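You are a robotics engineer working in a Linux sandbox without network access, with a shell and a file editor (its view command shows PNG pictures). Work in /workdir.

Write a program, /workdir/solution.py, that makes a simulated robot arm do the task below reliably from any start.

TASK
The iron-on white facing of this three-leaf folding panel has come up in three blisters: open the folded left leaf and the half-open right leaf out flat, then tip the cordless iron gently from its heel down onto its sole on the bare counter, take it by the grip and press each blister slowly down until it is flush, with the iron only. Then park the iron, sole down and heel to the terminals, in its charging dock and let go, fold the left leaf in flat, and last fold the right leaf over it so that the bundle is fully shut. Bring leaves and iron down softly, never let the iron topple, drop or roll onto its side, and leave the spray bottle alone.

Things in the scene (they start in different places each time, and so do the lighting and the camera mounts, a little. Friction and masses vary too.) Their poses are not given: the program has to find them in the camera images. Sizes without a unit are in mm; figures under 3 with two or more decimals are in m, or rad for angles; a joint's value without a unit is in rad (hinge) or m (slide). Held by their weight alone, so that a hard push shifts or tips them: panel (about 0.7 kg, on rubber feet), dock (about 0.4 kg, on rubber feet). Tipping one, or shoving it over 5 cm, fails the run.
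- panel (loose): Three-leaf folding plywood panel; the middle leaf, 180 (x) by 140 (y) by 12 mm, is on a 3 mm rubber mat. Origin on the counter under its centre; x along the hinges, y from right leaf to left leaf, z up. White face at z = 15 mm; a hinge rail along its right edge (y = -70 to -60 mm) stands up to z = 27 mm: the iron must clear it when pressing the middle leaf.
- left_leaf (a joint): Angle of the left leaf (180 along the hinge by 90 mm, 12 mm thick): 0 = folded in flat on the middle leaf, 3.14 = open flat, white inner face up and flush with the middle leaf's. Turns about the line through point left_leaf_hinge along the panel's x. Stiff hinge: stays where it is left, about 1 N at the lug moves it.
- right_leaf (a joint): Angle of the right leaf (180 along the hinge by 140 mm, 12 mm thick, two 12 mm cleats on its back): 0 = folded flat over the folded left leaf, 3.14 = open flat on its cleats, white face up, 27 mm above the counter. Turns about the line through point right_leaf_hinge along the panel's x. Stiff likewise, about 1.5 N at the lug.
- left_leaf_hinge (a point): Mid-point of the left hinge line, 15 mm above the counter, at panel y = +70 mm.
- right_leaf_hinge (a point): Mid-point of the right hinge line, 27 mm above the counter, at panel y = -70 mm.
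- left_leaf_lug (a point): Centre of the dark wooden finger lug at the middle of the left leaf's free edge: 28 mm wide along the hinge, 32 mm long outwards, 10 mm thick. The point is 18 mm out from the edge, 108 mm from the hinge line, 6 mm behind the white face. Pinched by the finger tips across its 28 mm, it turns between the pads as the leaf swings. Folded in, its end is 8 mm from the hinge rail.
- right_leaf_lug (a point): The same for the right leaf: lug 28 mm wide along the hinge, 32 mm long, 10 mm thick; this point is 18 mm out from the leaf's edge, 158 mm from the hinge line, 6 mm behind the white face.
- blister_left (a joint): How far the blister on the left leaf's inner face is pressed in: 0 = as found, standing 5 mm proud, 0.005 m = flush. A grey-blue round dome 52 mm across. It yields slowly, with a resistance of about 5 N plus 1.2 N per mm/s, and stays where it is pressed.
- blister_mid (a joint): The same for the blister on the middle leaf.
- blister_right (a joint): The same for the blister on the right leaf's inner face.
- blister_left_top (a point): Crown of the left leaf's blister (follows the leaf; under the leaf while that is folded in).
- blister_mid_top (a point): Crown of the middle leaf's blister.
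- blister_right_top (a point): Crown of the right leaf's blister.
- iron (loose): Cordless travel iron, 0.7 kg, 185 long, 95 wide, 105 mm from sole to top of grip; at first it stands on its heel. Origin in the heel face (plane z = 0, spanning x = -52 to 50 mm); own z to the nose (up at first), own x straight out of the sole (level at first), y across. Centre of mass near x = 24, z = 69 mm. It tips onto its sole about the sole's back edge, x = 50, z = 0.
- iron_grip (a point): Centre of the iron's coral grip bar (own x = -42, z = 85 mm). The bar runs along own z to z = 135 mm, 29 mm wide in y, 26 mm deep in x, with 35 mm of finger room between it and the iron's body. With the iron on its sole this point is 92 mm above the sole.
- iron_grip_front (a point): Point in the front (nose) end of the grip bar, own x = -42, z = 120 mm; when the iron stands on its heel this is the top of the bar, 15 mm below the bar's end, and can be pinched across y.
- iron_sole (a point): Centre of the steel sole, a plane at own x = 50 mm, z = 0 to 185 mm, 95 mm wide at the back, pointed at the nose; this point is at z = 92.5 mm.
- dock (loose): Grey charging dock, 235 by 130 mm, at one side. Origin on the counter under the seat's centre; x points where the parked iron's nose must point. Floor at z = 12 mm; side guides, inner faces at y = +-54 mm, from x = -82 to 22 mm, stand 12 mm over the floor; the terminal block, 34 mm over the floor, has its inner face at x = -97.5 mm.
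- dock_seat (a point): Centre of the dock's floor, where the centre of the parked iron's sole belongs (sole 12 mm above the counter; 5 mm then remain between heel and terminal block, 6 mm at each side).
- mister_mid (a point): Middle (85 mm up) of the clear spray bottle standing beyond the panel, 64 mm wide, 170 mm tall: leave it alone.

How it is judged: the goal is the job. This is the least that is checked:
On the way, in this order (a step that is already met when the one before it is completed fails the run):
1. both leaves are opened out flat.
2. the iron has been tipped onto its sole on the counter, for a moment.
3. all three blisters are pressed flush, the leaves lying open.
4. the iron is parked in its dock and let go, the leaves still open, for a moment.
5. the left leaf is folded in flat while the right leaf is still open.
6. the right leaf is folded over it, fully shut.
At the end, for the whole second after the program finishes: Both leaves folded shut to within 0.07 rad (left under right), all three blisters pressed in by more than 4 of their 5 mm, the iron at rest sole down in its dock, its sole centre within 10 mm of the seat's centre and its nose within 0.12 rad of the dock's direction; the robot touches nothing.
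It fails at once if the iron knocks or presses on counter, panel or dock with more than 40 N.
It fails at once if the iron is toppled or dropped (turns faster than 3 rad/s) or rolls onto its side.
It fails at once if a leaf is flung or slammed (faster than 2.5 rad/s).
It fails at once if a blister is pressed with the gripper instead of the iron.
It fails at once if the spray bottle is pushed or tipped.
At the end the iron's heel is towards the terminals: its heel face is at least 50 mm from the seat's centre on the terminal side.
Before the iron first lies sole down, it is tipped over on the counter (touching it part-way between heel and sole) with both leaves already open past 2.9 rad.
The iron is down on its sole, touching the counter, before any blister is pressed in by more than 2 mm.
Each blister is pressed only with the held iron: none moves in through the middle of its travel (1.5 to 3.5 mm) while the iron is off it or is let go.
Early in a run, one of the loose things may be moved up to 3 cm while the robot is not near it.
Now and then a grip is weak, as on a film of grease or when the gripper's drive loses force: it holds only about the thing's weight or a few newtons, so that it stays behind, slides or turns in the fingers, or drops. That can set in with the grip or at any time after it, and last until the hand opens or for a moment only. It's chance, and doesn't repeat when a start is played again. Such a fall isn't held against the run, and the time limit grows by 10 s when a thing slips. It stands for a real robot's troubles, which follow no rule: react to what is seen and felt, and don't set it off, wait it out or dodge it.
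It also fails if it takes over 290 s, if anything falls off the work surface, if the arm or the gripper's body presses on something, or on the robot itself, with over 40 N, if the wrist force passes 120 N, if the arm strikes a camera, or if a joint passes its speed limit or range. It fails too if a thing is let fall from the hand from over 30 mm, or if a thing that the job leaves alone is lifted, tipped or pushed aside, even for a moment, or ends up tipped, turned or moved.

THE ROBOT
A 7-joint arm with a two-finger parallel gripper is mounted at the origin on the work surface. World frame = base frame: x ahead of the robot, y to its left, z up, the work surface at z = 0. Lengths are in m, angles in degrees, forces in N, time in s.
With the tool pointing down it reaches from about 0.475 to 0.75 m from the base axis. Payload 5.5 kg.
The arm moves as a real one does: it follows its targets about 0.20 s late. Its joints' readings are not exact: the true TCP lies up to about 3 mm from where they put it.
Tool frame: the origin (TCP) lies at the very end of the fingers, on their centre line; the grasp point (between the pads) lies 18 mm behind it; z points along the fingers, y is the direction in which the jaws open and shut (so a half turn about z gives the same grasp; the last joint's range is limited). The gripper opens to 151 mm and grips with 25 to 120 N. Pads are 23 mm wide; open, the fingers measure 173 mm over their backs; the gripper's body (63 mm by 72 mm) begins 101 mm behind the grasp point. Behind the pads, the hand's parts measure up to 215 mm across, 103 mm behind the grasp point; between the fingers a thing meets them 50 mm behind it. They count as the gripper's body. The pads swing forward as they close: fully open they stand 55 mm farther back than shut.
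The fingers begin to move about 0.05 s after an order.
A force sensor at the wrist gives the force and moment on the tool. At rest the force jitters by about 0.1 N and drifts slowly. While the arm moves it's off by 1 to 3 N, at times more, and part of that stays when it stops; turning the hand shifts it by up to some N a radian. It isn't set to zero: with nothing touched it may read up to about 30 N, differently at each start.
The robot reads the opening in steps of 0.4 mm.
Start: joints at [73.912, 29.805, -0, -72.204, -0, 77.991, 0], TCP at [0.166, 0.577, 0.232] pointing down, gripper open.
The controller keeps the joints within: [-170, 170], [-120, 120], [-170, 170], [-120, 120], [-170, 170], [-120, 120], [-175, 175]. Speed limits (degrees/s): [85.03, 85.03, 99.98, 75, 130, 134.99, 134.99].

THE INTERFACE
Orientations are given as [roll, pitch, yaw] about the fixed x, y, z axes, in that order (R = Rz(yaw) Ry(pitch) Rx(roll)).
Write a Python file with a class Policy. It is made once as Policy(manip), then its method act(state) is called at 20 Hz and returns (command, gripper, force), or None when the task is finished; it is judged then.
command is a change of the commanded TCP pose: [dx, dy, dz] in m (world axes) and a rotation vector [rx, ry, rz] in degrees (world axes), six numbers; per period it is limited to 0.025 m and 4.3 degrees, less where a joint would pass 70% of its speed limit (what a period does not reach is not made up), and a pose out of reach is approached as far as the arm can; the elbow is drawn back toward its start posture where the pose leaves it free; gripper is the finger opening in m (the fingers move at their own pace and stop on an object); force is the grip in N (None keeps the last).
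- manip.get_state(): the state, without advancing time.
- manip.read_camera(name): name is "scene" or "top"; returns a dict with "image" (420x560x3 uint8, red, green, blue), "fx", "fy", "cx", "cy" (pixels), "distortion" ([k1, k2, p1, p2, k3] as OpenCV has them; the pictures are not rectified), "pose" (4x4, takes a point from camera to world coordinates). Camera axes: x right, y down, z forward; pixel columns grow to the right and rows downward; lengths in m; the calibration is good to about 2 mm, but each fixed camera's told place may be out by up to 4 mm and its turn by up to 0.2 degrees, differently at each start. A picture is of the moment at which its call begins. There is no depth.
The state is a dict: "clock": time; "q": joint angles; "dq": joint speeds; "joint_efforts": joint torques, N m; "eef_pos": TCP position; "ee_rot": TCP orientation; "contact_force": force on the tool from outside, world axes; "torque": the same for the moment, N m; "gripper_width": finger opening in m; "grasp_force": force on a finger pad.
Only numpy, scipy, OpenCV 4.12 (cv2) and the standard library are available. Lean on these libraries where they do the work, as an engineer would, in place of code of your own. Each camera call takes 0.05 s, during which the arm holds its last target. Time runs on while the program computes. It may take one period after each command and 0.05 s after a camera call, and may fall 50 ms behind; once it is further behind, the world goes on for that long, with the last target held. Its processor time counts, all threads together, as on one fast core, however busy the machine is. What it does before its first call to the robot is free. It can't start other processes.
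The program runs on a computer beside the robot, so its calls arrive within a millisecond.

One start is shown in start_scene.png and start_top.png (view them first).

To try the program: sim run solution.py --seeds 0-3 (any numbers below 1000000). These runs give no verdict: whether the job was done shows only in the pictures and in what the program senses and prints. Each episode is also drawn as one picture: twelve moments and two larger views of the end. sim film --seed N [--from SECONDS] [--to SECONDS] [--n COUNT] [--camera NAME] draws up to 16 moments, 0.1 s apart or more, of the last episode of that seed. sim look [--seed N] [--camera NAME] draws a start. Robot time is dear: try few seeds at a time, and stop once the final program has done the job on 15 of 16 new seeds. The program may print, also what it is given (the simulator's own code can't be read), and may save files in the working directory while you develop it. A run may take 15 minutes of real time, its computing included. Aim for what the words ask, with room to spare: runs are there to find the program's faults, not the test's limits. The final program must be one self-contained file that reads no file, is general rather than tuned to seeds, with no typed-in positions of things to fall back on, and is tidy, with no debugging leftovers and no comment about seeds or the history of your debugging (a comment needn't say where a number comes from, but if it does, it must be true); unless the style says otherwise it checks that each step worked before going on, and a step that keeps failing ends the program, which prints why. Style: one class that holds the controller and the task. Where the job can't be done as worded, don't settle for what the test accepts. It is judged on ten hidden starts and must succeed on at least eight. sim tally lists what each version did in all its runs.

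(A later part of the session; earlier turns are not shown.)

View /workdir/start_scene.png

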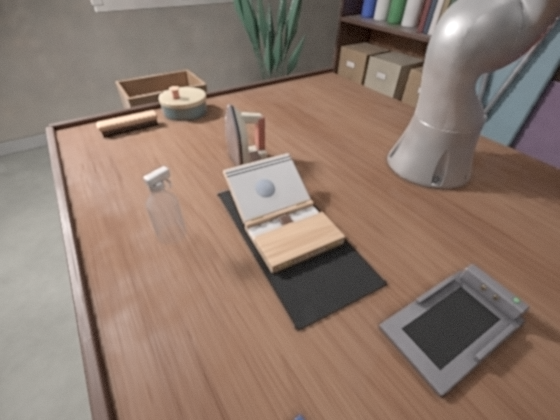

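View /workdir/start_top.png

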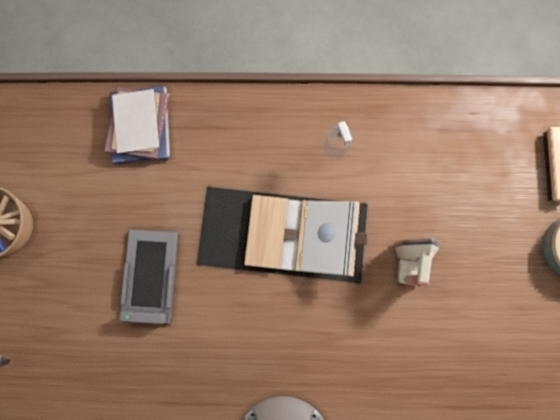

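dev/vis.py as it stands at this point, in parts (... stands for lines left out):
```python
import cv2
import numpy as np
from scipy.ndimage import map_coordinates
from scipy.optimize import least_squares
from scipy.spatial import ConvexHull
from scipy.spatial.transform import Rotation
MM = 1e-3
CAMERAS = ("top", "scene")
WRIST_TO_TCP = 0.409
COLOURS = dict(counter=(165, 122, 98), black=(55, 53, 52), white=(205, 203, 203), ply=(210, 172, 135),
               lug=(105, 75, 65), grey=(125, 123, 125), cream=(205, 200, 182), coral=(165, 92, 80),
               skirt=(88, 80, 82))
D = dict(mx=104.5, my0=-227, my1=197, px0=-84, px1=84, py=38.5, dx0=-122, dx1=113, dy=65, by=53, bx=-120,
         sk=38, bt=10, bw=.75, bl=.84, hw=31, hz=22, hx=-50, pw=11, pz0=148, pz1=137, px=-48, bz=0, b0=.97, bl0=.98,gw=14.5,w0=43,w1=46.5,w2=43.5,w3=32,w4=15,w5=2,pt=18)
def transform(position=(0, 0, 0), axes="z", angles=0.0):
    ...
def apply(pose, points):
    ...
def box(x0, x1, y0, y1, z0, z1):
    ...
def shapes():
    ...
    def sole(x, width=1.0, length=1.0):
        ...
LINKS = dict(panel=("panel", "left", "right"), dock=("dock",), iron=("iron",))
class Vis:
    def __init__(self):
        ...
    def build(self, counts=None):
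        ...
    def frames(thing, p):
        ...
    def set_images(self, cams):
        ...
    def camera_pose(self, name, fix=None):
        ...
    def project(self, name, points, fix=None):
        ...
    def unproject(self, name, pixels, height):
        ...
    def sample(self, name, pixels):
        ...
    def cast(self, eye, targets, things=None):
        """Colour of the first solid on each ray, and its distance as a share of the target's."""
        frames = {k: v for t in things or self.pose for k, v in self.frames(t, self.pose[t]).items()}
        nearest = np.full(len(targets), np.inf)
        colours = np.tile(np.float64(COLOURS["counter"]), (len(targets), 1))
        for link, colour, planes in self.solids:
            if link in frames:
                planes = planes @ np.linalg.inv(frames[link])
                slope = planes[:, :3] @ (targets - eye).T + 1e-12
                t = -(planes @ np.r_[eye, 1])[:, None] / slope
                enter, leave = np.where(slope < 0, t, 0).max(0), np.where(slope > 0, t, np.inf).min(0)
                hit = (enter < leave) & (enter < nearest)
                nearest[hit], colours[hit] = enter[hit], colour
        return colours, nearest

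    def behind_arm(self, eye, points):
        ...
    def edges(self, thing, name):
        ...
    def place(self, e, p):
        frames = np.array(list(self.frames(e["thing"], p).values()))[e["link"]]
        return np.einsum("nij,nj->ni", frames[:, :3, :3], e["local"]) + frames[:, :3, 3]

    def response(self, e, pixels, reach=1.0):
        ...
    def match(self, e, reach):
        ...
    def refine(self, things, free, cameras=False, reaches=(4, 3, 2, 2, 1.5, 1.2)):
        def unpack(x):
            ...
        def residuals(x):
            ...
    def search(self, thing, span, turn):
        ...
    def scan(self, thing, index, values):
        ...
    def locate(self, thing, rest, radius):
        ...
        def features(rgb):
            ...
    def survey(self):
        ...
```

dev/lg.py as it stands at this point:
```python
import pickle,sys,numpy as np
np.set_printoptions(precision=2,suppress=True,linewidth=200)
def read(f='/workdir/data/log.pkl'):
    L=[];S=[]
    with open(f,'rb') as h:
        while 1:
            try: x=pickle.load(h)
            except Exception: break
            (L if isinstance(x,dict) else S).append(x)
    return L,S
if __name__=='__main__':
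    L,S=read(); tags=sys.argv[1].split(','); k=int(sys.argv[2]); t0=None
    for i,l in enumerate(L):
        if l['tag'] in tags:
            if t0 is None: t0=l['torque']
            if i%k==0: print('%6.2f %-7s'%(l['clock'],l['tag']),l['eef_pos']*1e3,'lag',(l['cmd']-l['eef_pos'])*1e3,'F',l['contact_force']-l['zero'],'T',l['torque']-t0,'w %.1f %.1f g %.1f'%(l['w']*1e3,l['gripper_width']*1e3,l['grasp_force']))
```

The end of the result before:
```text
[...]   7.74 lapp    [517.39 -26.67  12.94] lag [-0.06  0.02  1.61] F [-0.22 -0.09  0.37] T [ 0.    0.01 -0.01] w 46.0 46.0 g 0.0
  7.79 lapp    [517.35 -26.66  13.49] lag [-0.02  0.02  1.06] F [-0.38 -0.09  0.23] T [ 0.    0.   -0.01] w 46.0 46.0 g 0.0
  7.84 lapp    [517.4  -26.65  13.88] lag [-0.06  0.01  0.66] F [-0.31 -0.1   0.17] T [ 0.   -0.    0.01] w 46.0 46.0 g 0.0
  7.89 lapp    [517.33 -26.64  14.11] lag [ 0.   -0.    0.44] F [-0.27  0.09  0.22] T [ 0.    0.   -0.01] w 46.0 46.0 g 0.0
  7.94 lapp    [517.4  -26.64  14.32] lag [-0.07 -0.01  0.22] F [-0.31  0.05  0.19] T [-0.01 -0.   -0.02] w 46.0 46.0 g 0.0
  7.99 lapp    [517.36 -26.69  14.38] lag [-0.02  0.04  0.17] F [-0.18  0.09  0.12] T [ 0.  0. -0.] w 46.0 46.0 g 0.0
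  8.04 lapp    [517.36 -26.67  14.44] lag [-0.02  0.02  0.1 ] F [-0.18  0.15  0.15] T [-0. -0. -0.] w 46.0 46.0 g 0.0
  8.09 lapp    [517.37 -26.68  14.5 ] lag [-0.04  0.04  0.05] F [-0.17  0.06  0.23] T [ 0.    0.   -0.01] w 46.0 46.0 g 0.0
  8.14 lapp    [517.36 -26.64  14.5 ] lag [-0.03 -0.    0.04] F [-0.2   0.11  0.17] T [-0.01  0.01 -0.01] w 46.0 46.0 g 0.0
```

```bash
cd /workdir; cat > solution.py <<'E'
"""Open a folding panel, iron its three blisters flat, dock the iron and fold the panel shut.

Things are located by fitting the edges of simple solid models to both cameras. Motions are
generators that yield one TCP target per period; contacts are made under wrist force feedback.
"""
from collections import deque

import cv2
import numpy as np
from scipy.optimize import least_squares
from scipy.spatial import ConvexHull
from scipy.spatial.transform import Rotation

MM = 1e-3
PERIOD = 0.05
UP = np.array([0.0, 0.0, 1.0])
CAMERAS = ("top", "scene")
COLOURS = dict(counter=(165, 122, 98), black=(55, 53, 52), white=(205, 203, 203), ply=(210, 172, 135),
               lug=(105, 75, 65), grey=(125, 123, 125), cream=(205, 200, 182), coral=(165, 92, 80),
               skirt=(88, 80, 82))

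# A pose is an array. Panel: x, y, yaw, left angle, right angle. Dock: x, y, yaw.
# Iron: x, y, yaw, tilt (0 on its heel, ON_SOLE on its sole), z, roll, about the sole's back edge.
X, Y, YAW = 0, 1, 2
TILT, HEIGHT, ROLL = 3, 4, 5
PLANAR = [X, Y, YAW]
LEAF = dict(left=3, right=4)
ON_SOLE = np.pi / 2

LUG = dict(left=(0, -0.108, 0.006), right=(0, 0.158, 0.006))   # in the leaf's frame
FACE_Y = dict(left=(-0.090, 0), panel=(-0.060, 0.070), right=(0, 0.140))
FACE_Z = dict(left=0, panel=0.015, right=0)
LUG_WIDTH, BAR_WIDTH = 0.028, 0.029
GRIP, GRIP_FRONT = (-0.042, 0, 0.080), (-0.042, 0, 0.120)      # in the iron's frame
PAD_DEPTH = 0.018
FINGER_LINK = 0.080
SEAT_Z = 0.012

CLEAR_Z = 0.23      # TCP height that clears the standing iron and an upright leaf
CARRY_Z = 0.045     # height of the carried iron's sole
LUG_PINCH = 7.0     # pad forces, N: the two pinches are light enough to act as pivots
TIP_PINCH = 14.0
FIRM_GRIP = 90.0
PRESS_FORCE = 18.0
TRIES = 5


class Policy:
    def __init__(self, manip):
        self.manip = manip
        self.solids, self.marks = self.build_models()
        self.pose = {}
        self.cameras = {}
        self.camera_error = {name: np.zeros(6) for name in CAMERAS}
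        self.arm = None
        self.offset = np.zeros(3)   # arm coordinates minus camera coordinates, learnt by touch
        self.state = self.position = self.rotation = None
        self.width, self.squeeze = 0.05, None
        self.forces, self.zero = deque(maxlen=3), np.zeros(3)
        self.script = self.task()

    def act(self, state):
        self.state = state
        self.forces.append(np.array(state["contact_force"]))
        if self.position is None:
            self.position = np.array(state["eef_pos"])
            self.rotation = Rotation.from_euler("xyz", state["ee_rot"], degrees=True)
        try:
            position, rotation = next(self.script)
        except StopIteration:
            return None
        except RuntimeError as reason:
            print(f"Giving up at {state['clock']:.0f} s: {reason}")
            return None
        if self.squeeze is not None:
            # Pad force grows by about 10 N per mm by which the order is below the thing's width.
            self.width += np.clip(0.03 * (state["grasp_force"] - self.squeeze), -0.4, 0.4) * MM
            self.width = max(self.width, state["gripper_width"] - 4 * MM, 0)
        command = np.r_[position - self.position, (rotation * self.rotation.inv()).as_rotvec(degrees=True)]
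        self.position, self.rotation = np.array(position), rotation
        return command, float(self.width), FIRM_GRIP

    # ------------------------------------------------------------------ the task

    def task(self):
        self.survey()
        yield from self.turn_leaf("left", np.pi)
        yield from self.turn_leaf("right", np.pi)
        yield from self.tip_iron()
        yield from self.iron_panel()
        yield from self.turn_leaf("left", 0)
        yield from self.turn_leaf("right", 0)
        yield from self.move(np.r_[self.position[:2], CLEAR_Z])

    # ------------------------------------------------------------------ leaves

    def turn_leaf(self, side, goal):
        """Swing a leaf by its lug, and push it home if the swing leaves it a little short."""
        index = LEAF[side]
        for _ in range(TRIES):
            pinching = abs(goal - self.pose["panel"][index]) > 0.6
            self.width = LUG_WIDTH + 0.018 if pinching else 0
            yield from self.hover("panel", lambda: (self.lug(side) + 0.05 * UP, self.lug_rotation()))
            if pinching:
                if (yield from self.pinch_lug(side)):
                    yield from self.swing_leaf(side, goal)
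                yield from self.let_go(LUG_WIDTH + 0.018, 0.05)
            else:
                yield from self.push_leaf(side, goal)
            self.look()
            self.track_leaf(side)
            if abs(goal - self.pose["panel"][index]) < 0.035:
                return
        raise RuntimeError(f"the {side} leaf does not {'open' if goal else 'shut'}")

    def lug(self, side, angle=None):
        pose = self.pose["panel"].copy()
        if angle is not None:
            pose[LEAF[side]] = angle
        return self.apply(self.frames("panel", pose)[side], LUG[side]) + self.offset

    def lug_rotation(self):
        return self.pointing_down(self.pose["panel"][YAW] + np.pi / 2)

    def pinch_lug(self, side):
        angle = self.pose["panel"][LEAF[side]]
        if side == "left" and min(angle, np.pi - angle) < 0.04:
            # Lying flat, this lug is only 1 mm above the surface under it: find that by touch.
            floor = (0.015 if angle < 1 else 0.003) - self.tip_setback(self.width)
            yield from self.move(np.r_[self.lug(side)[:2], floor + self.offset[2] + 0.016], speed=0.15)
            yield from self.tare()
            height = yield from self.touch(floor + self.offset[2] + 0.005, 0.02, 3.5)
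            if height is None:
                height = yield from self.touch(floor - 0.005, 0.005, 2)
            if height is None or height > floor + 0.006:
                return False
            self.offset[2] = height - floor
        depth = 0.005 if side == "left" else 0.007
        yield from self.move(self.lug(side) - (depth + self.tip_setback(LUG_WIDTH)) * UP, speed=0.08)
        return (yield from self.pinch(LUG_WIDTH, LUG_PINCH))

    def swing_leaf(self, side, goal):
        """Carry the pinched lug round the hinge, giving way to forces off that arc."""
        start = self.pose["panel"][LEAF[side]]
        end = goal - 0.05 * np.sign(goal - start)
        shift = self.position - self.lug(side)
        hinge = self.frames("panel", self.pose["panel"])[side][:3, 3] + self.offset
        for share in self.ramp(1 + abs(end - start) / 0.7):
            angle = start + share * (end - start)
            lug = self.lug(side, angle)
            along = np.sign(goal - start) * (self.lug(side, angle + 0.01) - lug)
            along /= np.linalg.norm(along)
            force = self.force()
            if self.state["gripper_width"] < LUG_WIDTH - 0.004 or force @ along < -7:
                break
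            shift += self.give_way(force - along * (force @ along), 2.5)
            self.pose["panel"][LEAF[side]] = angle
            yield lug + shift, self.rotation
        else:
            yield from self.touch(self.position[2] - 0.014, 0.008, 4.5)

    def push_leaf(self, side, goal):
        """Push the lug of a nearly flat leaf down with the shut finger tips."""
        start = self.pose["panel"][LEAF[side]]
        slope = abs(goal - start)
        yield from self.move(self.lug(side) + (0.012 + 0.015 * slope) * UP, speed=0.1)
        yield from self.tare()
        for share in self.ramp(0.3 + slope / 0.3):
            if self.force()[2] > 7:
                break
            yield (self.lug(side, start + share * (goal - start))
                   + (0.012 + 0.015 * slope * (1 - share)) * UP), self.rotation
        yield from self.touch(self.lug(side, goal)[2], 0.006, 5)
        self.pose["panel"][LEAF[side]] = goal
        yield from self.move(self.position + 0.05 * UP)

    # ------------------------------------------------------------------ the iron

    def iron_point(self, point, tilt=None):
        pose = self.pose["iron"].copy()
        if tilt is not None:
            pose[TILT] = tilt
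        return self.apply(self.frames("iron", pose)["iron"], point) + self.offset

    def iron_grasp(self, point, lean=0.0, tilt=None):
        """TCP pose that has the pads on a point of the grip bar."""
        rotation = self.pointing_down(self.pose["iron"][YAW], lean)
        return self.iron_point(point, tilt) + rotation.apply((0, 0, PAD_DEPTH)), rotation

    def tip_iron(self):
        lean = 0.17
        for _ in range(TRIES):
            self.width = BAR_WIDTH + 0.025
            yield from self.hover("iron", lambda: (np.r_[self.iron_grasp(GRIP_FRONT, lean)[0][:2], 0.20],
                                                   self.iron_grasp(GRIP_FRONT, lean)[1]))
            yield from self.move(*self.iron_grasp(GRIP_FRONT, lean), speed=0.1)
            if (yield from self.pinch(BAR_WIDTH, TIP_PINCH)):
                yield from self.roll_over_edge(lean)
            yield from self.let_go(BAR_WIDTH + 0.025, 0.11)
            self.look()
            self.track_tipped_iron()
            if self.pose["iron"][TILT] > 1:
                return
        raise RuntimeError("the iron does not tip onto its sole")

    def roll_over_edge(self, lean):
        """Lead the pinched bar round the sole's back edge, leaving the iron's weight on that edge."""
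        shift = self.position - self.iron_grasp(GRIP_FRONT, lean)[0]
        for share in self.ramp(6):
            lift = self.force()[2]
            shift[2] += 0.05 * MM * (max(lift - 2, 0) + min(lift + 5, 0))
            if self.state["gripper_width"] < BAR_WIDTH - 0.006 or abs(shift[2]) > 0.015:
                return
            yield self.iron_grasp(GRIP_FRONT, lean, share * (ON_SOLE - 0.04))[0] + shift, self.rotation
        yield from self.touch(self.position[2] - 0.02, 0.006, 2)

    def iron_panel(self):
        """Press the blisters and dock the iron, until the cameras show that both are done."""
        self.track("dock")
        landing = self.pose["iron"].copy()
        blisters = {link: self.find_blister(link) for link in FACE_Y}
        # Nearest first, so that the iron is never carried over a blister that is still up.
        todo = ["left", "panel", "right"][::1 if landing[Y] > self.pose["panel"][Y] else -1]
        self.note("blisters", blisters)
        yield from self.pick_iron()
        for link in todo:
            yield from self.press_blister(link, blisters[link])
        yield from self.dock_iron()
        self.look()
        self.track("iron")
        self.note("left", [self.find_blister(link) for link in FACE_Y], self.docking_error())

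    def pick_iron(self):
        self.width = BAR_WIDTH + 0.025
        yield from self.hover("iron", lambda: (self.iron_grasp(GRIP)[0] + 0.06 * UP, self.iron_grasp(GRIP)[1]))
        yield from self.move(*self.iron_grasp(GRIP), speed=0.1)
        if not (yield from self.pinch(BAR_WIDTH, TIP_PINCH)):
            return False
        self.squeeze, self.width = None, 0
        yield from self.wait(0.4)
        self.in_hand = self.rotation.inv().apply(self.position - self.pose["iron"][[X, Y, HEIGHT]] - self.offset)
        yield from self.move(self.position + (CARRY_Z - self.pose["iron"][HEIGHT]) * UP, speed=0.06)
        yield from self.wait(0.3)
        self.note("weight", self.force())
        self.see_held_iron()
        return True

    def see_held_iron(self):
        self.look()
        expected = self.position - self.rotation.apply(self.in_hand) - self.offset
        self.pose["iron"] = np.r_[expected[:2], self.rotation.as_euler("xyz")[2], ON_SOLE, expected[2], 0]
        before = self.pose["iron"].copy()
        quality = self.refine({"iron": [X, Y, YAW, TILT, HEIGHT]})
        self.note("held", quality, (self.pose["iron"] - before) * 1000)

    def carry(self, heel, yaw, speed=0.12):
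        """Move the held iron so that the middle of its sole's back edge comes to a point."""
        rotation = self.pointing_down(yaw)
        yield from self.move(heel + self.offset + rotation.apply(self.in_hand), rotation, speed, straight=True)

    def press_blister(self, link, blister):
        frames = self.frames("panel", self.pose["panel"])
        x, y, _ = self.apply(np.linalg.inv(frames["panel"]) @ frames[link], (*blister[:2], FACE_Z[link]))
        if link == "panel":
            y = max(y, 0)   # clear of the hinge rail
        # The nose stays over the panel, away from the bottle that stands beyond it.
        face = 0.027 if link == "right" else 0.015
        heel = self.apply(frames["panel"], (np.clip(-0.090, x - 0.125, x - 0.080), y, face))
        yaw = self.pose["panel"][YAW]
        yield from self.carry(np.r_[heel[:2], CARRY_Z], yaw)
        yield from self.wait(0.3)
        self.see_held_iron()
        yield from self.carry(heel + 0.008 * UP, yaw, 0.05)
        yield from self.tare()
        flush = self.position[2] - 0.008
        yield from self.bear_down(flush - 0.005, PRESS_FORCE)
        self.note("pressed", link, (self.state["eef_pos"][2] - flush) * 1000, self.force())
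        yield from self.carry(np.r_[heel[:2], CARRY_Z], yaw, 0.06)

    def dock_iron(self):
        dock = self.frames("dock", self.pose["dock"])["dock"]
        yaw = self.pose["dock"][YAW]
        yield from self.carry(self.apply(dock, (-0.075, 0, CARRY_Z)), yaw)
        yield from self.carry(self.apply(dock, (-0.091, 0, 0.032)), yaw, 0.05)
        yield from self.tare()
        self.see_held_iron()
        floor = self.position[2] - 0.032 + SEAT_Z
        if (yield from self.touch(floor + 0.003, 0.008, 4)) is None:
            yield from self.bear_down(floor - 0.005, 10)
        self.note("docked", (self.state["eef_pos"][2] - floor) * 1000, self.force())
        self.pose["iron"] = np.r_[self.apply(dock, (-0.091, 0, 0))[:2], yaw, ON_SOLE, SEAT_Z, 0]
        yield from self.let_go(BAR_WIDTH + 0.025, 0.12)

    def docking_error(self):
        """The sole's centre and direction in the dock's frame."""
        dock = self.frames("dock", self.pose["dock"])["dock"]
        centre = self.apply(np.linalg.inv(dock), self.iron_point((0.050, 0, 0.0925)) - self.offset)
        return np.r_[centre[:2], self.pose["iron"][YAW] - self.pose["dock"][YAW]]

    def note(self, *what):
        pass

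    # ------------------------------------------------------------------ motion and force

    @staticmethod
    def pointing_down(yaw, lean=0.0):
        return Rotation.from_euler("xyz", (np.pi, -lean, yaw))

    @staticmethod
    def tip_setback(width):
        """How far the finger tips stand behind the TCP at an opening."""
        return FINGER_LINK - np.sqrt(FINGER_LINK ** 2 - (width / 2) ** 2)

    @staticmethod
    def ramp(duration):
        steps = int(np.ceil(duration / PERIOD))
        return (1 - np.cos(np.pi * np.arange(1, steps + 1) / steps)) / 2

    @staticmethod
    def give_way(force, tolerated):
        """This period's step along a force, for the part of it above the tolerated size."""
        return 0.05 * MM * force * max(1 - tolerated / (np.linalg.norm(force) + 1e-9), 0)

    def force(self):
        return self.forces[-1] - self.zero

    def wait(self, duration):
        for _ in range(round(duration / PERIOD)):
            yield self.position, self.rotation

    def tare(self):
        yield from self.wait(0.55)
        self.zero = np.mean(self.forces, axis=0)

    def move(self, goal, rotation=None, speed=0.22, straight=False):
        """Move smoothly at a mean speed, in a straight line or on an arc about the base."""
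        start, first = self.position, self.rotation
        turn = np.zeros(3) if rotation is None else (rotation * first.inv()).as_rotvec()
        swing = 0 if straight else np.arctan2(goal[1], goal[0]) - np.arctan2(start[1], start[0])
        unswung = Rotation.from_rotvec(-swing * UP).apply(goal)
        for share in self.ramp(max(0.3, np.linalg.norm(goal - start) / speed, np.linalg.norm(turn) / 0.7)):
            yield (Rotation.from_rotvec(share * swing * UP).apply(start + share * (unswung - start)),
                   Rotation.from_rotvec(share * turn) * first)

    def hover(self, thing, target):
        """Go to a pose above a thing and look again from there, until the thing is seen to stay put."""
        for _ in range(TRIES):
            goal, rotation = target()
            if np.linalg.norm((goal - self.position)[:2]) > 0.08:
                yield from self.move(np.r_[self.position[:2], max(self.position[2], CLEAR_Z)])
                yield from self.move(np.r_[goal[:2], max(goal[2], CLEAR_Z)], rotation, 0.28)
                yield from self.wait(0.2)
            else:
                yield from self.move(np.r_[goal[:2], max(goal[2], self.position[2])], rotation)
                yield from self.move(goal)
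                yield from self.wait(0.2)
            self.look()
            self.track(thing)
            if np.linalg.norm(target()[0] - self.position) < 0.003:
                return
        raise RuntimeError(f"the {thing} is seen in a different place at every look")

    def touch(self, lowest, speed, force):
        """Go down until a force is felt; return the TCP height of that contact, or None."""
        while self.force()[2] < force:
            if self.state["eef_pos"][2] < lowest + 0.5 * MM:
                return None
            yield np.r_[self.position[:2], max(self.position[2] - speed * PERIOD, lowest)], self.rotation
        height = self.state["eef_pos"][2]
        yield np.r_[self.position[:2], height + 0.2 * MM], self.rotation
        return height

    def bear_down(self, lowest, force):
        """Sink slowly until the hand rests against a force; False if it gets to the lowest height."""
        heights = deque(maxlen=8)
        while self.position[2] > lowest:
            heights.append(self.state["eef_pos"][2])
            felt = self.force()[2]
            if felt > 0.8 * force and len(heights) == heights.maxlen and heights[0] - heights[-1] < 0.15 * MM:
                return True
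            speed = 3 * MM * np.clip(1 - felt / force, -1, 1)
            yield self.position - speed * PERIOD * UP, self.rotation
        return False

    def pinch(self, width, squeeze):
        """Close lightly on a thing, following it sideways so as not to shove it; True if it is held."""
        yield from self.tare()
        start, jaws = self.position, self.rotation.apply((0, 1, 0))
        self.width, self.squeeze = width + 0.010, squeeze
        steady = 0
        for _ in range(round(6 / PERIOD)):
            side = self.force() @ jaws
            if abs(side) > 2:
                self.width += 0.15 * MM
            held = self.state["grasp_force"] > 0.7 * squeeze
            steady = steady + 1 if held and abs(side) < 0.8 else 0
            if steady > 3 or self.state["gripper_width"] < width - 0.005:
                break
            yield self.position + self.give_way(side * jaws, 0.3), self.rotation
        if not held or abs(self.state["gripper_width"] - width) > 0.004:
            return False
        self.offset += self.position - start
        self.note("pinched", self.offset * 1000, self.state["gripper_width"])
        return True

    def let_go(self, width, rise):
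        """Ease the grip off, open the fingers and rise."""
        self.squeeze = None
        for self.width in self.state["gripper_width"] + np.arange(-2, 2.1, 0.5) * MM:
            yield self.position, self.rotation
        self.width = width
        yield from self.wait(0.3)
        yield from self.move(self.position + rise * UP, speed=0.15)
        yield from self.wait(0.15)

    # ------------------------------------------------------------------ models

    @staticmethod
    def transform(position, axis="z", angle=0.0):
        pose = np.eye(4)
        pose[:3, :3] = cv2.Rodrigues(angle * np.eye(3)["xyz".index(axis)])[0]
        pose[:3, 3] = position
        return pose

    @staticmethod
    def apply(frame, points):
        return np.asarray(points) @ frame[:3, :3].T + frame[:3, 3]

    def frames(self, thing, pose):
        """World frames of a thing's rigid links. A leaf's frame lies on its hinge line."""
        base = self.transform((pose[X], pose[Y], 0), "z", pose[YAW])
        if thing == "panel":
            return dict(panel=base, left=base @ self.transform((0, 0.070, 0.015), "x", -pose[LEAF["left"]]),
                        right=base @ self.transform((0, -0.070, 0.027), "x", pose[LEAF["right"]]))
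        if thing == "iron":
            edge = self.transform((0, 0, pose[HEIGHT]), "x", pose[ROLL]) @ self.transform(0, "y", pose[TILT])
            return dict(iron=base @ edge @ self.transform((-0.050, 0, 0)))
        return dict(dock=base)

    @staticmethod
    def build_models():
        """Convex solids (link, colour, face planes) and, per link, points and tangents on their edges."""
        def box(x0, x1, y0, y1, z0, z1):
            return [[(x0, y0, z), (x1, y0, z), (x1, y1, z), (x0, y1, z)] for z in (z0, z1)]

        def sole(x, width=1.0, length=1.0):
            half = [(40.5, 0), (45, 20), (47.5, 70), (43, 100), (30, 135), (12.5, 166), (1, 185)]
            return [(x, y * width, z * length) for y, z in half + [(-y, z) for y, z in half[::-1]]]

        bar = [(-29, 7), (-36, 14.5), (-48, 14.5), (-55, 7), (-55, -7), (-48, -14.5), (-36, -14.5), (-29, -7)]
        post = [[(x, -11, z - 21), (x, 11, z - 21), (x, 11, z), (x, -11, z)] for x, z in ((16.5, 150.5), (-46.5, 137))]
        # Each solid lies between two outlines, in mm. Sizes not in the task are measured from pictures.
        parts = [
            ("panel", "black", box(-104.5, 104.5, -228.5, 200.5, 0, 3)),
            ("panel", "ply", box(-90, 90, -70, 70, 3, 14.5)),
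            ("panel", "white", box(-90, 90, -60, 70, 14.5, 15)),
            ("panel", "ply", box(-90, 90, -70, -60, 15, 27)),
            ("left", "ply", box(-90, 90, -90, 0, 0.5, 12)),
            ("left", "white", box(-90, 90, -90, 0, 0, 0.5)),
            ("left", "lug", box(-14, 14, -122, -90, 1, 11)),
            ("right", "ply", box(-90, 90, 0, 140, 0.5, 12)),
            ("right", "white", box(-90, 90, 0, 140, 0, 0.5)),
            ("right", "lug", box(-14, 14, 140, 172, 1, 11)),
            ("dock", "grey", box(-122.5, 111, -65, 65, 2, 12)),
            ("dock", "black", box(-84, 84, -39.3, 39.3, 12, 12.3)),
            ("dock", "grey", box(-120, -97.5, -53, 53, 12, 46)),
            ("dock", "grey", box(-82, 22, 54, 64, 12, 24)),
            ("dock", "grey", box(-82, 22, -64, -54, 12, 24)),
            ("iron", "skirt", [sole(50), sole(37.5)]),
            ("iron", "cream", [sole(37.5), sole(11.5, 0.73, 0.84)]),
            ("iron", "cream", box(-50.5, 11.5, -25.5, 25.5, 0, 26.5)),
            ("iron", "cream", post),
            ("iron", "coral", [[(x, y, z) for x, y in bar] for z in (26.5, 130)]),
        ]
        solids, marks = [], {}
        for link, colour, outlines in parts:
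            a, b = np.array(outlines) * MM
            solids.append((link, COLOURS[colour], np.unique(ConvexHull(np.vstack([a, b])).equations.round(7), axis=0)))
            for p, q in zip(np.vstack([a, b, a]), np.vstack([np.roll(a, 1, 0), np.roll(b, 1, 0), b])):
                length = np.linalg.norm(q - p)
                count = int(length / (5 * MM if link == "iron" else 9 * MM))
                marks.setdefault(link, []).extend(
                    np.r_[p + (q - p) * (i + 0.5) / count, (q - p) / length] for i in range(count))
        return solids, {link: np.array(points) for link, points in marks.items()}

    # ------------------------------------------------------------------ cameras

    def look(self):
        """Take both pictures, and note as balls (x, y, z, radius) what the arm hides."""
        for name in CAMERAS:
            camera = self.cameras[name] = dict(self.manip.read_camera(name))
            camera["smooth"] = cv2.GaussianBlur(np.float32(camera["image"]), (0, 0), 0.6)
        state = self.manip.get_state()
        tool = Rotation.from_euler("xyz", state["ee_rot"], degrees=True)
        tcp, half = np.array(state["eef_pos"]), state["gripper_width"] / 2
        shoulder = 0.36 * UP
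        elbow = shoulder + Rotation.from_euler("ZY", state["q"][:2], degrees=True).apply(0.42 * UP)
        wrist, flange, palm = (tcp - tool.apply(back * UP) for back in (0.41, 0.29, 0.12))
        links = [(shoulder, elbow, 0.10), (elbow, wrist, 0.09), (wrist, flange, 0.075), (flange, palm, 0.048)]
        for side in (-1, 1):
            links.append((tcp + tool.apply((0, side * (half + 0.006), -0.01)),
                          tcp + tool.apply((0, side * (half / 2 + 0.022), -0.11)), 0.018))
        self.arm = np.vstack([np.linspace(np.r_[a, radius], np.r_[b, radius], 8) for a, b, radius in links])

    def camera_pose(self, name, error=None):
        error = self.camera_error[name] if error is None else error
        pose = np.array(self.cameras[name]["pose"])
        pose[:3, :3] = cv2.Rodrigues(error[3:])[0] @ pose[:3, :3]
        pose[:3, 3] += error[:3]
        return pose

    def project(self, name, points, error=None):
        """Pixels of world points. cv2.projectPoints is too slow for the searches: it adds a Jacobian."""
        camera, pose = self.cameras[name], self.camera_pose(name, error)
        p = (points - pose[:3, 3]) @ pose[:3, :3]
        x, y = p[..., 0] / p[..., 2], p[..., 1] / p[..., 2]
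        k1, k2, p1, p2, k3 = camera["distortion"]
        r2 = x * x + y * y
        gain = 1 + r2 * (k1 + r2 * (k2 + r2 * k3))
        return np.stack([camera["cx"] + camera["fx"] * (x * gain + 2 * p1 * x * y + p2 * (r2 + 2 * x * x)),
                         camera["cy"] + camera["fy"] * (y * gain + 2 * p2 * x * y + p1 * (r2 + 2 * y * y))], -1)

    def counter_points(self, name, pixels):
        camera, pose = self.cameras[name], self.camera_pose(name)
        matrix = np.array([[camera["fx"], 0, camera["cx"]], [0, camera["fy"], camera["cy"]], [0, 0, 1]])
        xy = cv2.undistortPoints(np.float64(pixels).reshape(-1, 1, 2), matrix, np.array(camera["distortion"]))[:, 0]
        rays = np.c_[xy, np.ones(len(xy))] @ pose[:3, :3].T
        return pose[:3, 3] - rays * pose[2, 3] / rays[:, 2:]

    def colours_at(self, name, pixels):
        return cv2.remap(self.cameras[name]["smooth"], np.float32(pixels), None, cv2.INTER_LINEAR,
                         borderMode=cv2.BORDER_REPLICATE)

    def cast(self, eye, targets, things):
        """Colour of the first solid on each ray, and its distance as a share of the target's."""
        frames = {link: frame for t in things for link, frame in self.frames(t, self.pose[t]).items()}
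        nearest = np.full(len(targets), np.inf)
        colours = np.tile(np.float64(COLOURS["counter"]), (len(targets), 1))
        for link, colour, planes in self.solids:
            if link in frames:
                planes = planes @ np.linalg.inv(frames[link])
                slope = planes[:, :3] @ (targets - eye).T + 1e-12
                t = -(planes @ np.r_[eye, 1])[:, None] / slope
                enter, leave = np.where(slope < 0, t, 0).max(0), np.where(slope > 0, t, np.inf).min(0)
                hit = (enter < leave) & (enter < nearest)
                nearest[hit], colours[hit] = enter[hit], colour
        return colours, nearest

    def behind_arm(self, eye, points):
        distance = np.linalg.norm(points - eye, axis=1, keepdims=True)
        centres, radii = self.arm[:, :3] - eye, self.arm[:, 3]
        along = (points - eye) / distance @ centres.T
        return ((along < distance + radii) & ((centres ** 2).sum(1) - along ** 2 < radii ** 2)).any(1)

    # ------------------------------------------------------------------ fitting models to pictures

    def edges(self, thing):
        """Per camera, the thing's visible edge points with the colour step expected across each."""
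        frames = self.frames(thing, self.pose[thing])
        link = np.concatenate([np.full(len(self.marks[k]), i) for i, k in enumerate(frames)])
        local = np.vstack([self.marks[k][:, :3] for k in frames])
        world = np.vstack([self.apply(f, self.marks[k][:, :3]) for k, f in frames.items()])
        tangent = np.vstack([self.marks[k][:, 3:] @ f[:3, :3].T for k, f in frames.items()])
        views = []
        for name in CAMERAS:
            eye = self.camera_pose(name)[:3, 3]
            side = np.cross(tangent, world - eye)
            side *= 0.15 * MM / np.linalg.norm(side, axis=1, keepdims=True)
            colours, depth = self.cast(eye, np.vstack([world + side, world - side]), self.pose)
            one, other = np.split(colours, 2)
            pixels = self.project(name, world)
            size = self.cameras[name]["image"].shape[1::-1]
            keep = ((one != other).any(1) & (np.minimum(*np.split(depth, 2)) > 0.995) & ~self.behind_arm(eye, world)
                    & (pixels > 3).all(1) & (pixels + 4 < size).all(1))
            if keep.sum() < 5:
                continue
            # Shade and glare change brightness, so hue counts for more.
            step, grey = (one - other)[keep], (one + other)[keep]
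            step -= 0.7 * grey * (step * grey).sum(1, keepdims=True) / (grey ** 2).sum(1, keepdims=True)
            along = (self.project(name, world + tangent * MM) - pixels)[keep]
            across = (self.project(name, world + side) - pixels)[keep]
            length = np.linalg.norm(along, axis=1)
            normal = along[:, ::-1] * (1, -1) / length[:, None]
            views.append(dict(thing=thing, camera=name, link=link[keep], local=local[keep],
                              normal=normal * np.sign((across * normal).sum(1, keepdims=True)),
                              step=step / np.linalg.norm(step, axis=1, keepdims=True),
                              share=np.minimum(length / 0.4, 1)))
        return views

    def edge_points(self, view, pose):
        frames = np.array(list(self.frames(view["thing"], pose).values()))[view["link"]]
        return np.einsum("nij,nj->ni", frames[:, :3, :3], view["local"]) + frames[:, :3, 3]

    def response(self, view, pixels, reach):
        """Strength of the expected colour step, for pixels of shape (trials, points, 2)."""
        name, apart = view["camera"], reach * view["normal"]
        return ((self.colours_at(name, pixels + apart) - self.colours_at(name, pixels - apart)) * view["step"]).sum(-1)

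    def score(self, views, pose, shifts=np.zeros((1, 1, 3)), reach=1.5):
        """Mean edge support, up to 1, of a pose under each of some shifts."""
        total = np.zeros(len(shifts))
        for view in views:
            pixels = self.project(view["camera"], self.edge_points(view, pose) + shifts)
            total += np.tanh(self.response(view, pixels, reach) / 40) @ view["share"]
        return total / (sum(view["share"].sum() for view in views) + 1e-9)

    def match(self, view, reach):
        """Find each edge point in the picture, along its normal, and weigh the find."""
        pixels = self.project(view["camera"], self.edge_points(view, self.pose[view["thing"]]))
        span = max(reach, 2)
        offsets = np.arange(-span, span + 0.01, 0.25)[:, None]
        strength = self.response(view, pixels + offsets[..., None] * view["normal"], 0.75)
        peaks = (strength >= np.roll(strength, 1, 0)) & (strength >= np.roll(strength, -1, 0))
        best = np.argmax(strength * peaks * (1 - 0.4 * (offsets / span) ** 2), 0)
        peak, near = strength[best, np.arange(len(best))], offsets[best, 0]
        crest = np.maximum(strength - 0.7 * peak, 0) * (abs(offsets - near) <= 1.5)
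        offset = (crest * offsets).sum(0) / (crest.sum(0) + 1e-9)
        view["seen"] = pixels + offset[:, None] * view["normal"]
        view["weight"] = (np.clip((peak - 3) / 15, 0, 1) * (abs(near) < span) * np.sqrt(view["share"])
                          / np.hypot(1, 2.5 * offset / reach))

    def refine(self, free, cameras=False):
        """Fit the listed pose entries of things, and the cameras' errors if asked; return the score."""
        def unpack(x):
            *parts, errors = np.split(x, np.cumsum([len(entries) for entries in free.values()]))
            poses = {thing: self.pose[thing].copy() for thing in free}
            for thing, part in zip(free, parts):
                poses[thing][free[thing]] = part
            return poses, dict(zip(CAMERAS, errors.reshape(2, 6))) if cameras else self.camera_error

        def residuals(x):
            poses, errors = unpack(x)
            misses = [(x - start) / 0.02]
            for view in views:
                name = view["camera"]
                pixels = self.project(name, self.edge_points(view, poses[view["thing"]]), errors[name])
                misses.append(view["weight"] * ((pixels - view["seen"]) * view["normal"]).sum(1))
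            if cameras:
                misses.append(x[-12:] / 0.0015)
            return np.concatenate(misses)

        for reach in (4, 3, 2, 2, 1.5, 1.2):   # pixels
            if reach > 2:
                views = [view for thing in free for view in self.edges(thing)]
            for view in views:
                self.match(view, reach)
            start = np.concatenate([self.pose[thing][entries] for thing, entries in free.items()]
                                   + [self.camera_error[name] for name in CAMERAS if cameras])
            poses, self.camera_error = unpack(least_squares(residuals, start, x_scale="jac", max_nfev=2).x)
            self.pose.update(poses)
        return min(self.score([v for v in views if v["thing"] == t], self.pose[t], reach=1)[0] for t in free)

    def search(self, thing, span, turn):
        """Take the best place and direction on a grid about the thing's present pose; return its score."""
        grid = np.arange(-span, span + 1e-6, 0.005)
        shifts = np.stack(np.meshgrid(grid, grid, [0]), -1).reshape(-1, 1, 3)
        views = [{k: v[::1 + len(v) // 100] if isinstance(v, np.ndarray) else v for k, v in view.items()}
                 for view in self.edges(thing)]
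        found = []
        for yaw in np.linspace(-turn, turn, 2 * int(turn / (0.03 if thing == "panel" else 0.06)) + 1):
            pose = self.pose[thing].copy()
            pose[YAW] += yaw
            scores = self.score(views, pose, shifts)
            pose[:2] += shifts[scores.argmax(), 0, :2]
            found.append((scores.max(), pose))
        return self.adopt_best(thing, found)

    def adopt_best(self, thing, scored_poses):
        score, self.pose[thing] = max(scored_poses, key=lambda entry: entry[0])
        return score

    def locate(self, thing, rest, radius):
        """Find a thing anywhere in the top picture, by matching drawings of it as seen left, mid and right."""
        def features(rgb):
            return np.float32(np.dstack([rgb[..., 1], 2 * (rgb[..., 0] - rgb[..., 2])]))

        picture = features(cv2.pyrDown(self.cameras["top"]["smooth"]))
        rows, columns = picture.shape[:2]
        steps = np.arange(-radius, radius + 1, 2)
        found = []
        for centre in ((0.5 * columns, rows), (columns, rows), (1.5 * columns, rows)):
            self.pose[thing] = np.r_[self.counter_points("top", centre)[0, :2], 0, rest]
            targets = self.counter_points("top", np.stack(np.meshgrid(steps, steps), -1) + centre)
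            colours, _ = self.cast(self.camera_pose("top")[:3, 3], targets, [thing])
            drawing = features(colours.reshape(len(steps), -1, 3))
            matches = []
            for yaw in np.linspace(-0.4, 0.4, 9):
                turn = cv2.getRotationMatrix2D((radius / 2, radius / 2), np.degrees(yaw), 1)
                template = cv2.warpAffine(drawing, turn, drawing.shape[:2], borderMode=cv2.BORDER_REPLICATE)
                _, likeness, _, corner = cv2.minMaxLoc(cv2.matchTemplate(picture, template, cv2.TM_CCOEFF_NORMED))
                matches.append((likeness, yaw, corner))
            _, yaw, corner = max(matches)
            self.pose[thing][PLANAR] = *self.counter_points("top", 2 * np.array(corner) + radius)[0, :2], yaw
            found.append((self.search(thing, 0.02, 0.15), self.pose[thing]))
        self.adopt_best(thing, found)
        self.search(thing, 0.01, 0.15)

    def survey(self):
        """Find everything, and make the two cameras agree."""
        self.look()
        free = dict(panel=PLANAR + [LEAF["right"]], dock=PLANAR)
        self.locate("panel", (0, 0.85 * np.pi), 104)
        self.scan_leaf("right", np.arange(np.pi / 2, np.pi, 0.05))
        self.locate("dock", (), 52)
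        self.refine(free, cameras=True)
        self.locate("iron", (0, 0, 0), 44)
        score = self.refine(dict(free, iron=PLANAR), cameras=True)
        self.note("survey", score, self.pose)
        if score < 0.2:
            raise RuntimeError("the panel, the dock and the iron are not all to be seen")

    def track(self, thing):
        """Update a resting thing's pose, which may have changed by some centimetres."""
        before = self.pose[thing].copy()
        stayed = self.refine({thing: PLANAR}), self.pose[thing].copy()
        self.search(thing, 0.04, 0.2)
        moved = self.refine({thing: PLANAR}) - 0.02, self.pose[thing]
        score = self.adopt_best(thing, [stayed, moved])
        self.note("track", thing, stayed[0], moved[0], (self.pose[thing] - before) * 1000)
        return score

    def scan_leaf(self, side, angles):
        found = []
        for self.pose["panel"][LEAF[side]] in angles:
            views = self.edges("panel")
            weight = sum(view["share"].sum() for view in views)
            found.append((weight * (self.score(views, self.pose["panel"], reach=2)[0] - 0.3), self.pose["panel"].copy()))
        self.adopt_best("panel", found)

    def track_leaf(self, side):
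        """Measure a leaf's angle, wherever a slip may have left it."""
        before = self.pose["panel"].copy()
        self.track("panel")
        self.scan_leaf(side, np.linspace(0, np.pi, 46))
        score = self.refine({"panel": PLANAR + [LEAF[side]]})
        self.note("leaf", side, score, self.pose["panel"], (self.pose["panel"] - before) * 1000)
        self.pose["panel"][LEAF[side]] = np.clip(self.pose["panel"][LEAF[side]], 0, np.pi)

    def track_tipped_iron(self):
        """Decide whether the iron now rests on its heel or on its sole, and where."""
        start, found = self.pose["iron"], []
        for tilt in (0, ON_SOLE):
            self.pose["iron"] = np.r_[start[PLANAR], tilt, 0, 0]
            found.append((self.track("iron"), self.pose["iron"]))
        self.adopt_best("iron", found)

    def find_blister(self, link):
        """Centre (in the link's frame) and diameter of the bluest patch of a white face."""
        frame = self.frames("panel", self.pose["panel"])[link]
        low, high = FACE_Y[link]
        grid = np.stack(np.meshgrid(np.arange(-0.084, 0.085, MM), np.arange(low + 0.005, high - 0.004, MM),
                                    [FACE_Z[link]]), -1)[:, :, 0]
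        red, _, blue = np.moveaxis(self.colours_at("top", self.project("top", self.apply(frame, grid))), -1, 0)
        blueness = cv2.GaussianBlur((blue - red) / (blue + red), (0, 0), 2)
        blueness -= np.median(blueness)
        count, labels, stats, _ = cv2.connectedComponentsWithStats(np.uint8(blueness > 0.03))
        if count < 2:
            return np.zeros(3)
        patch = labels == 1 + stats[1:, cv2.CC_STAT_AREA].argmax()
        return np.r_[grid[patch].mean(0)[:2], 2 * np.sqrt(patch.sum() / np.pi) * MM]
E
cat > dev/wrap.py <<'E'

import pickle, os, sys
np.set_printoptions(precision=3, suppress=True, linewidth=200)
Base = Policy
class Policy(Base):
    def __init__(s, m):
        Base.__init__(s, m); s.fh = None
    def where(s):
        g, names = s.script, []
        while g is not None and hasattr(g, 'gi_code'):
            names.append(g.gi_code.co_name); g = g.gi_yieldfrom
        return '/'.join(names[1:])
    def act(s, st):
        if s.fh is None:
            s.fh = open('/workdir/data/log_%d.pkl' % int(abs(st['contact_force'][0]) * 1e6), 'wb'); print('LOG', s.fh.name)
        r = Base.act(s, st)
        pickle.dump(dict(st, cmd=s.position, tag=s.where(), zero=s.zero, w=s.width), s.fh); s.fh.flush()
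        if r is None: print('END', st['clock'])
        return r
    def note(s, *a):
        print('%.1f' % s.state['clock'], *[round(float(x), 3) if isinstance(x, (float, np.floating)) else x for x in a])
    def look(s):
        Base.look(s)
        pickle.dump((s.state['clock'], {n: {k: v for k, v in c.items() if k != 'smooth'} for n, c in s.cameras.items()}, s.manip.get_state(), s.pose, s.camera_error, s.offset), s.fh)
E
cat > dev/go.sh <<'E'
#!/bin/bash
# usage: go.sh seed [extra wrapper]
cd /workdir; cat solution.py dev/wrap.py $2 > dev/run_$1.py
sim run dev/run_$1.py --seeds $1 > data/out_$1.txt 2>&1
f=$(ls -t data/log_*.pkl | head -1); g=$(grep -o '/workdir/data/log_[0-9]*.pkl' data/out_$1.txt); mv ${g:-$f} data/s$1.pkl
cat data/out_$1.txt
E
chmod +x dev/go.sh
python3 - <<'E'
s=open('/workdir/dev/lg.py').read()
s=s.replace("L,S=read(); tags=sys.argv[1].split(','); k=int(sys.argv[2])","L,S=read('/workdir/data/s%s.pkl'%sys.argv[1]); a,b=map(float,sys.argv[2:4]); k=int(sys.argv[4])").replace("l['tag'] in tags","a<=l['clock']<=b").replace("%-7s'%(l['clock'],l['tag'])","%-22s'%(l['clock'],'/'.join(l['tag'].split('/')[-2:]))").replace("l['eef_pos']*1e3,'lag',(l['cmd']-l['eef_pos'])*1e3,'F',l['contact_force']-l['zero']","(l['eef_pos']*1e3).round(1),'F',(l['contact_force']-l['zero']).round(1)")
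open('/workdir/dev/lg.py','w').write(s)
E
dev/go.sh 3
```

```text
seed 3: ran (143.74 s, 6.19 s of it while the program computed)
  peaks (forces smoothed over 0.04 s; joint_speed as a share of its limit): {'wrist_N': 18.62, 'joint_speed': 0.53}
  printed:
    LOG /workdir/data/log_7082464.pkl
    0.0 survey 0.613 {'panel': array([0.517, 0.011, 0.017, 0.   , 2.881]), 'dock': array([0.424, 0.333, 0.007]), 'iron': array([ 0.498, -0.358, -0.135,  0.   ,  0.   ,  0.   ])}
    4.2 track panel 0.504 0.484 [-0.126  0.298 -0.245  0.     0.   ]
    5.6 track panel 0.436 0.415 [-0.057 -0.41  -0.385  0.     0.   ]
    13.7 pinched [-0.448 -0.007 -1.517] 0.028
    22.3 track panel 0.709 0.69 [ 0.167 -4.792 -2.241  0.     0.   ]
    22.3 leaf left 0.71 [0.517 0.006 0.014 3.087 2.881] [ 0.154 -4.783 -2.079 -4.903  0.   ]
    23.7 track panel 0.704 0.684 [0.009 0.037 0.126 0.    0.   ]
    27.1 track panel 0.702 0.682 [ 0.095 -0.054 -0.951  0.     0.   ]
    27.1 leaf left 0.701 [0.517 0.006 0.014 3.205 2.881] [-0.053  0.029  0.324 63.209  0.   ]
    30.1 track panel 0.721 0.702 [ 0.09   0.585 -0.003  0.     0.   ]
    31.3 track panel 0.726 0.707 [0.006 0.326 0.277 0.    0.   ]
    35.4 track panel 0.752 0.732 [0.057 0.251 0.732 0.    0.   ]
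    35.4 leaf right 0.753 [0.517 0.008 0.015 3.142 3.129] [  0.059   0.481   0.819   0.    -12.338]
    39.4 track iron -0.121 0.636 [-20.055   0.316   0.45    0.      0.      0.   ]
    40.4 track iron 0.666 0.646 [-0.02  -0.012 -1.555  0.     0.     0.   ]
    45.2 pinched [-0.408  0.287 -1.517] 0.029
    54.7 track iron 0.057 0.083 [-17.635  -6.397 -46.979   0.      0.      0.   ]
    54.7 track iron 0.303 0.34 [-10.306  -0.284 -14.161   0.      0.      0.   ]
    54.7 track dock 0.629 0.609 [ 0.029 -0.04   0.219]
    54.7 blisters {'left': array([ 0.02 , -0.042,  0.046]), 'panel': array([-0.02 ,  0.003,  0.046]), 'right': array([0.01 , 0.064, 0.046])}
    55.8 track iron 0.398 0.374 [-0.18  -1.09   8.034  0.     0.     0.   ]
    60.1 pinched [-0.267  1.268 -1.517] 0.028
    61.6 weight [ 0.153  0.159 -6.201]
    61.6 held 0.449 [ -1.829  -1.561  -2.809 -12.939  -2.079   0.   ]
    64.1 held 0.562 [-18.985 -19.88  -16.726  21.364 -18.987   0.   ]
    68.8 pressed right 1.363 [-3.041  1.105 20.457]
    70.6 held 0.581 [-17.592 -13.721 -14.709  37.459 -16.282   0.   ]
    75.3 pressed panel 1.56 [-4.395  0.418 22.072]
    77.0 held 0.571 [-12.584  -8.976   6.666   8.101 -14.508   0.   ]
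    81.9 pressed left 1.398 [-2.804  0.314 20.362]
    85.3 held 0.544 [ -7.189  -1.518   6.43  -44.12  -11.194   0.   ]
    88.6 docked 1.537 [-2.52  -1.257 15.409]
    90.3 track iron 0.546 0.508 [-4.33  -1.957 17.291  0.     0.     0.   ]
    90.3 left [array([0., 0., 0.]), array([0., 0., 0.]), array([0., 0., 0.])] [-0.003 -0.     0.017]
    93.3 track panel 0.715 0.695 [-0.048 -0.605 -1.552  0.     0.   ]
    94.8 track panel 0.722 0.702 [ 0.07  -0.165 -0.352  0.     0.   ]
    102.9 pinched [-1.535  1.251 -1.719] 0.028
    110.0 track panel 0.504 0.489 [-0.098  2.92   2.896  0.     0.   ]
    110.0 leaf left 0.43 [0.517 0.01  0.017 0.403 3.129] [  0.063   3.053   3.605 353.154   0.   ]
    111.3 track panel 0.441 0.421 [-0.123 -0.251 -1.812  0.     0.   ]
    115.7 track panel 0.542 0.522 [-0.204  0.107 -0.017  0.     0.   ]
    115.7 leaf left 0.623 [0.517 0.01  0.016 0.71  3.129] [ -0.182   0.416   0.225 709.944   0.   ]
    117.1 track panel 0.681 0.661 [-0.162  0.436 -1.576  0.     0.   ]
    124.5 track panel 0.684 0.664 [ 0.035 -0.033  0.262  0.     0.   ]
    124.5 leaf left 0.683 [0.516 0.01  0.014 0.706 3.129] [ 0.034 -0.038  0.295 -3.519  0.   ]
    125.8 track panel 0.682 0.662 [-0.031  0.04  -0.191  0.     0.   ]
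    133.2 track panel 0.685 0.664 [ 0.004 -0.016  0.113  0.     0.   ]
    133.2 leaf left 0.683 [0.516 0.01  0.014 0.706 3.129] [ 0.004 -0.018  0.106 -0.319  0.   ]
    134.6 track panel 0.681 0.661 [-0.007 -0.018  0.067  0.     0.   ]
    142.0 track panel 0.682 0.663 [-0.021 -0.013 -0.151  0.     0.   ]
    142.0 leaf left 0.682 [0.516 0.01  0.014 0.702 3.129] [-0.023 -0.01  -0.159 -4.528  0.   ]
    Giving up at 142 s: the left leaf does not shut
    END 141.9833
seed 3 drawn, picture: /workdir/pics/film_16_3.png
1 run
```

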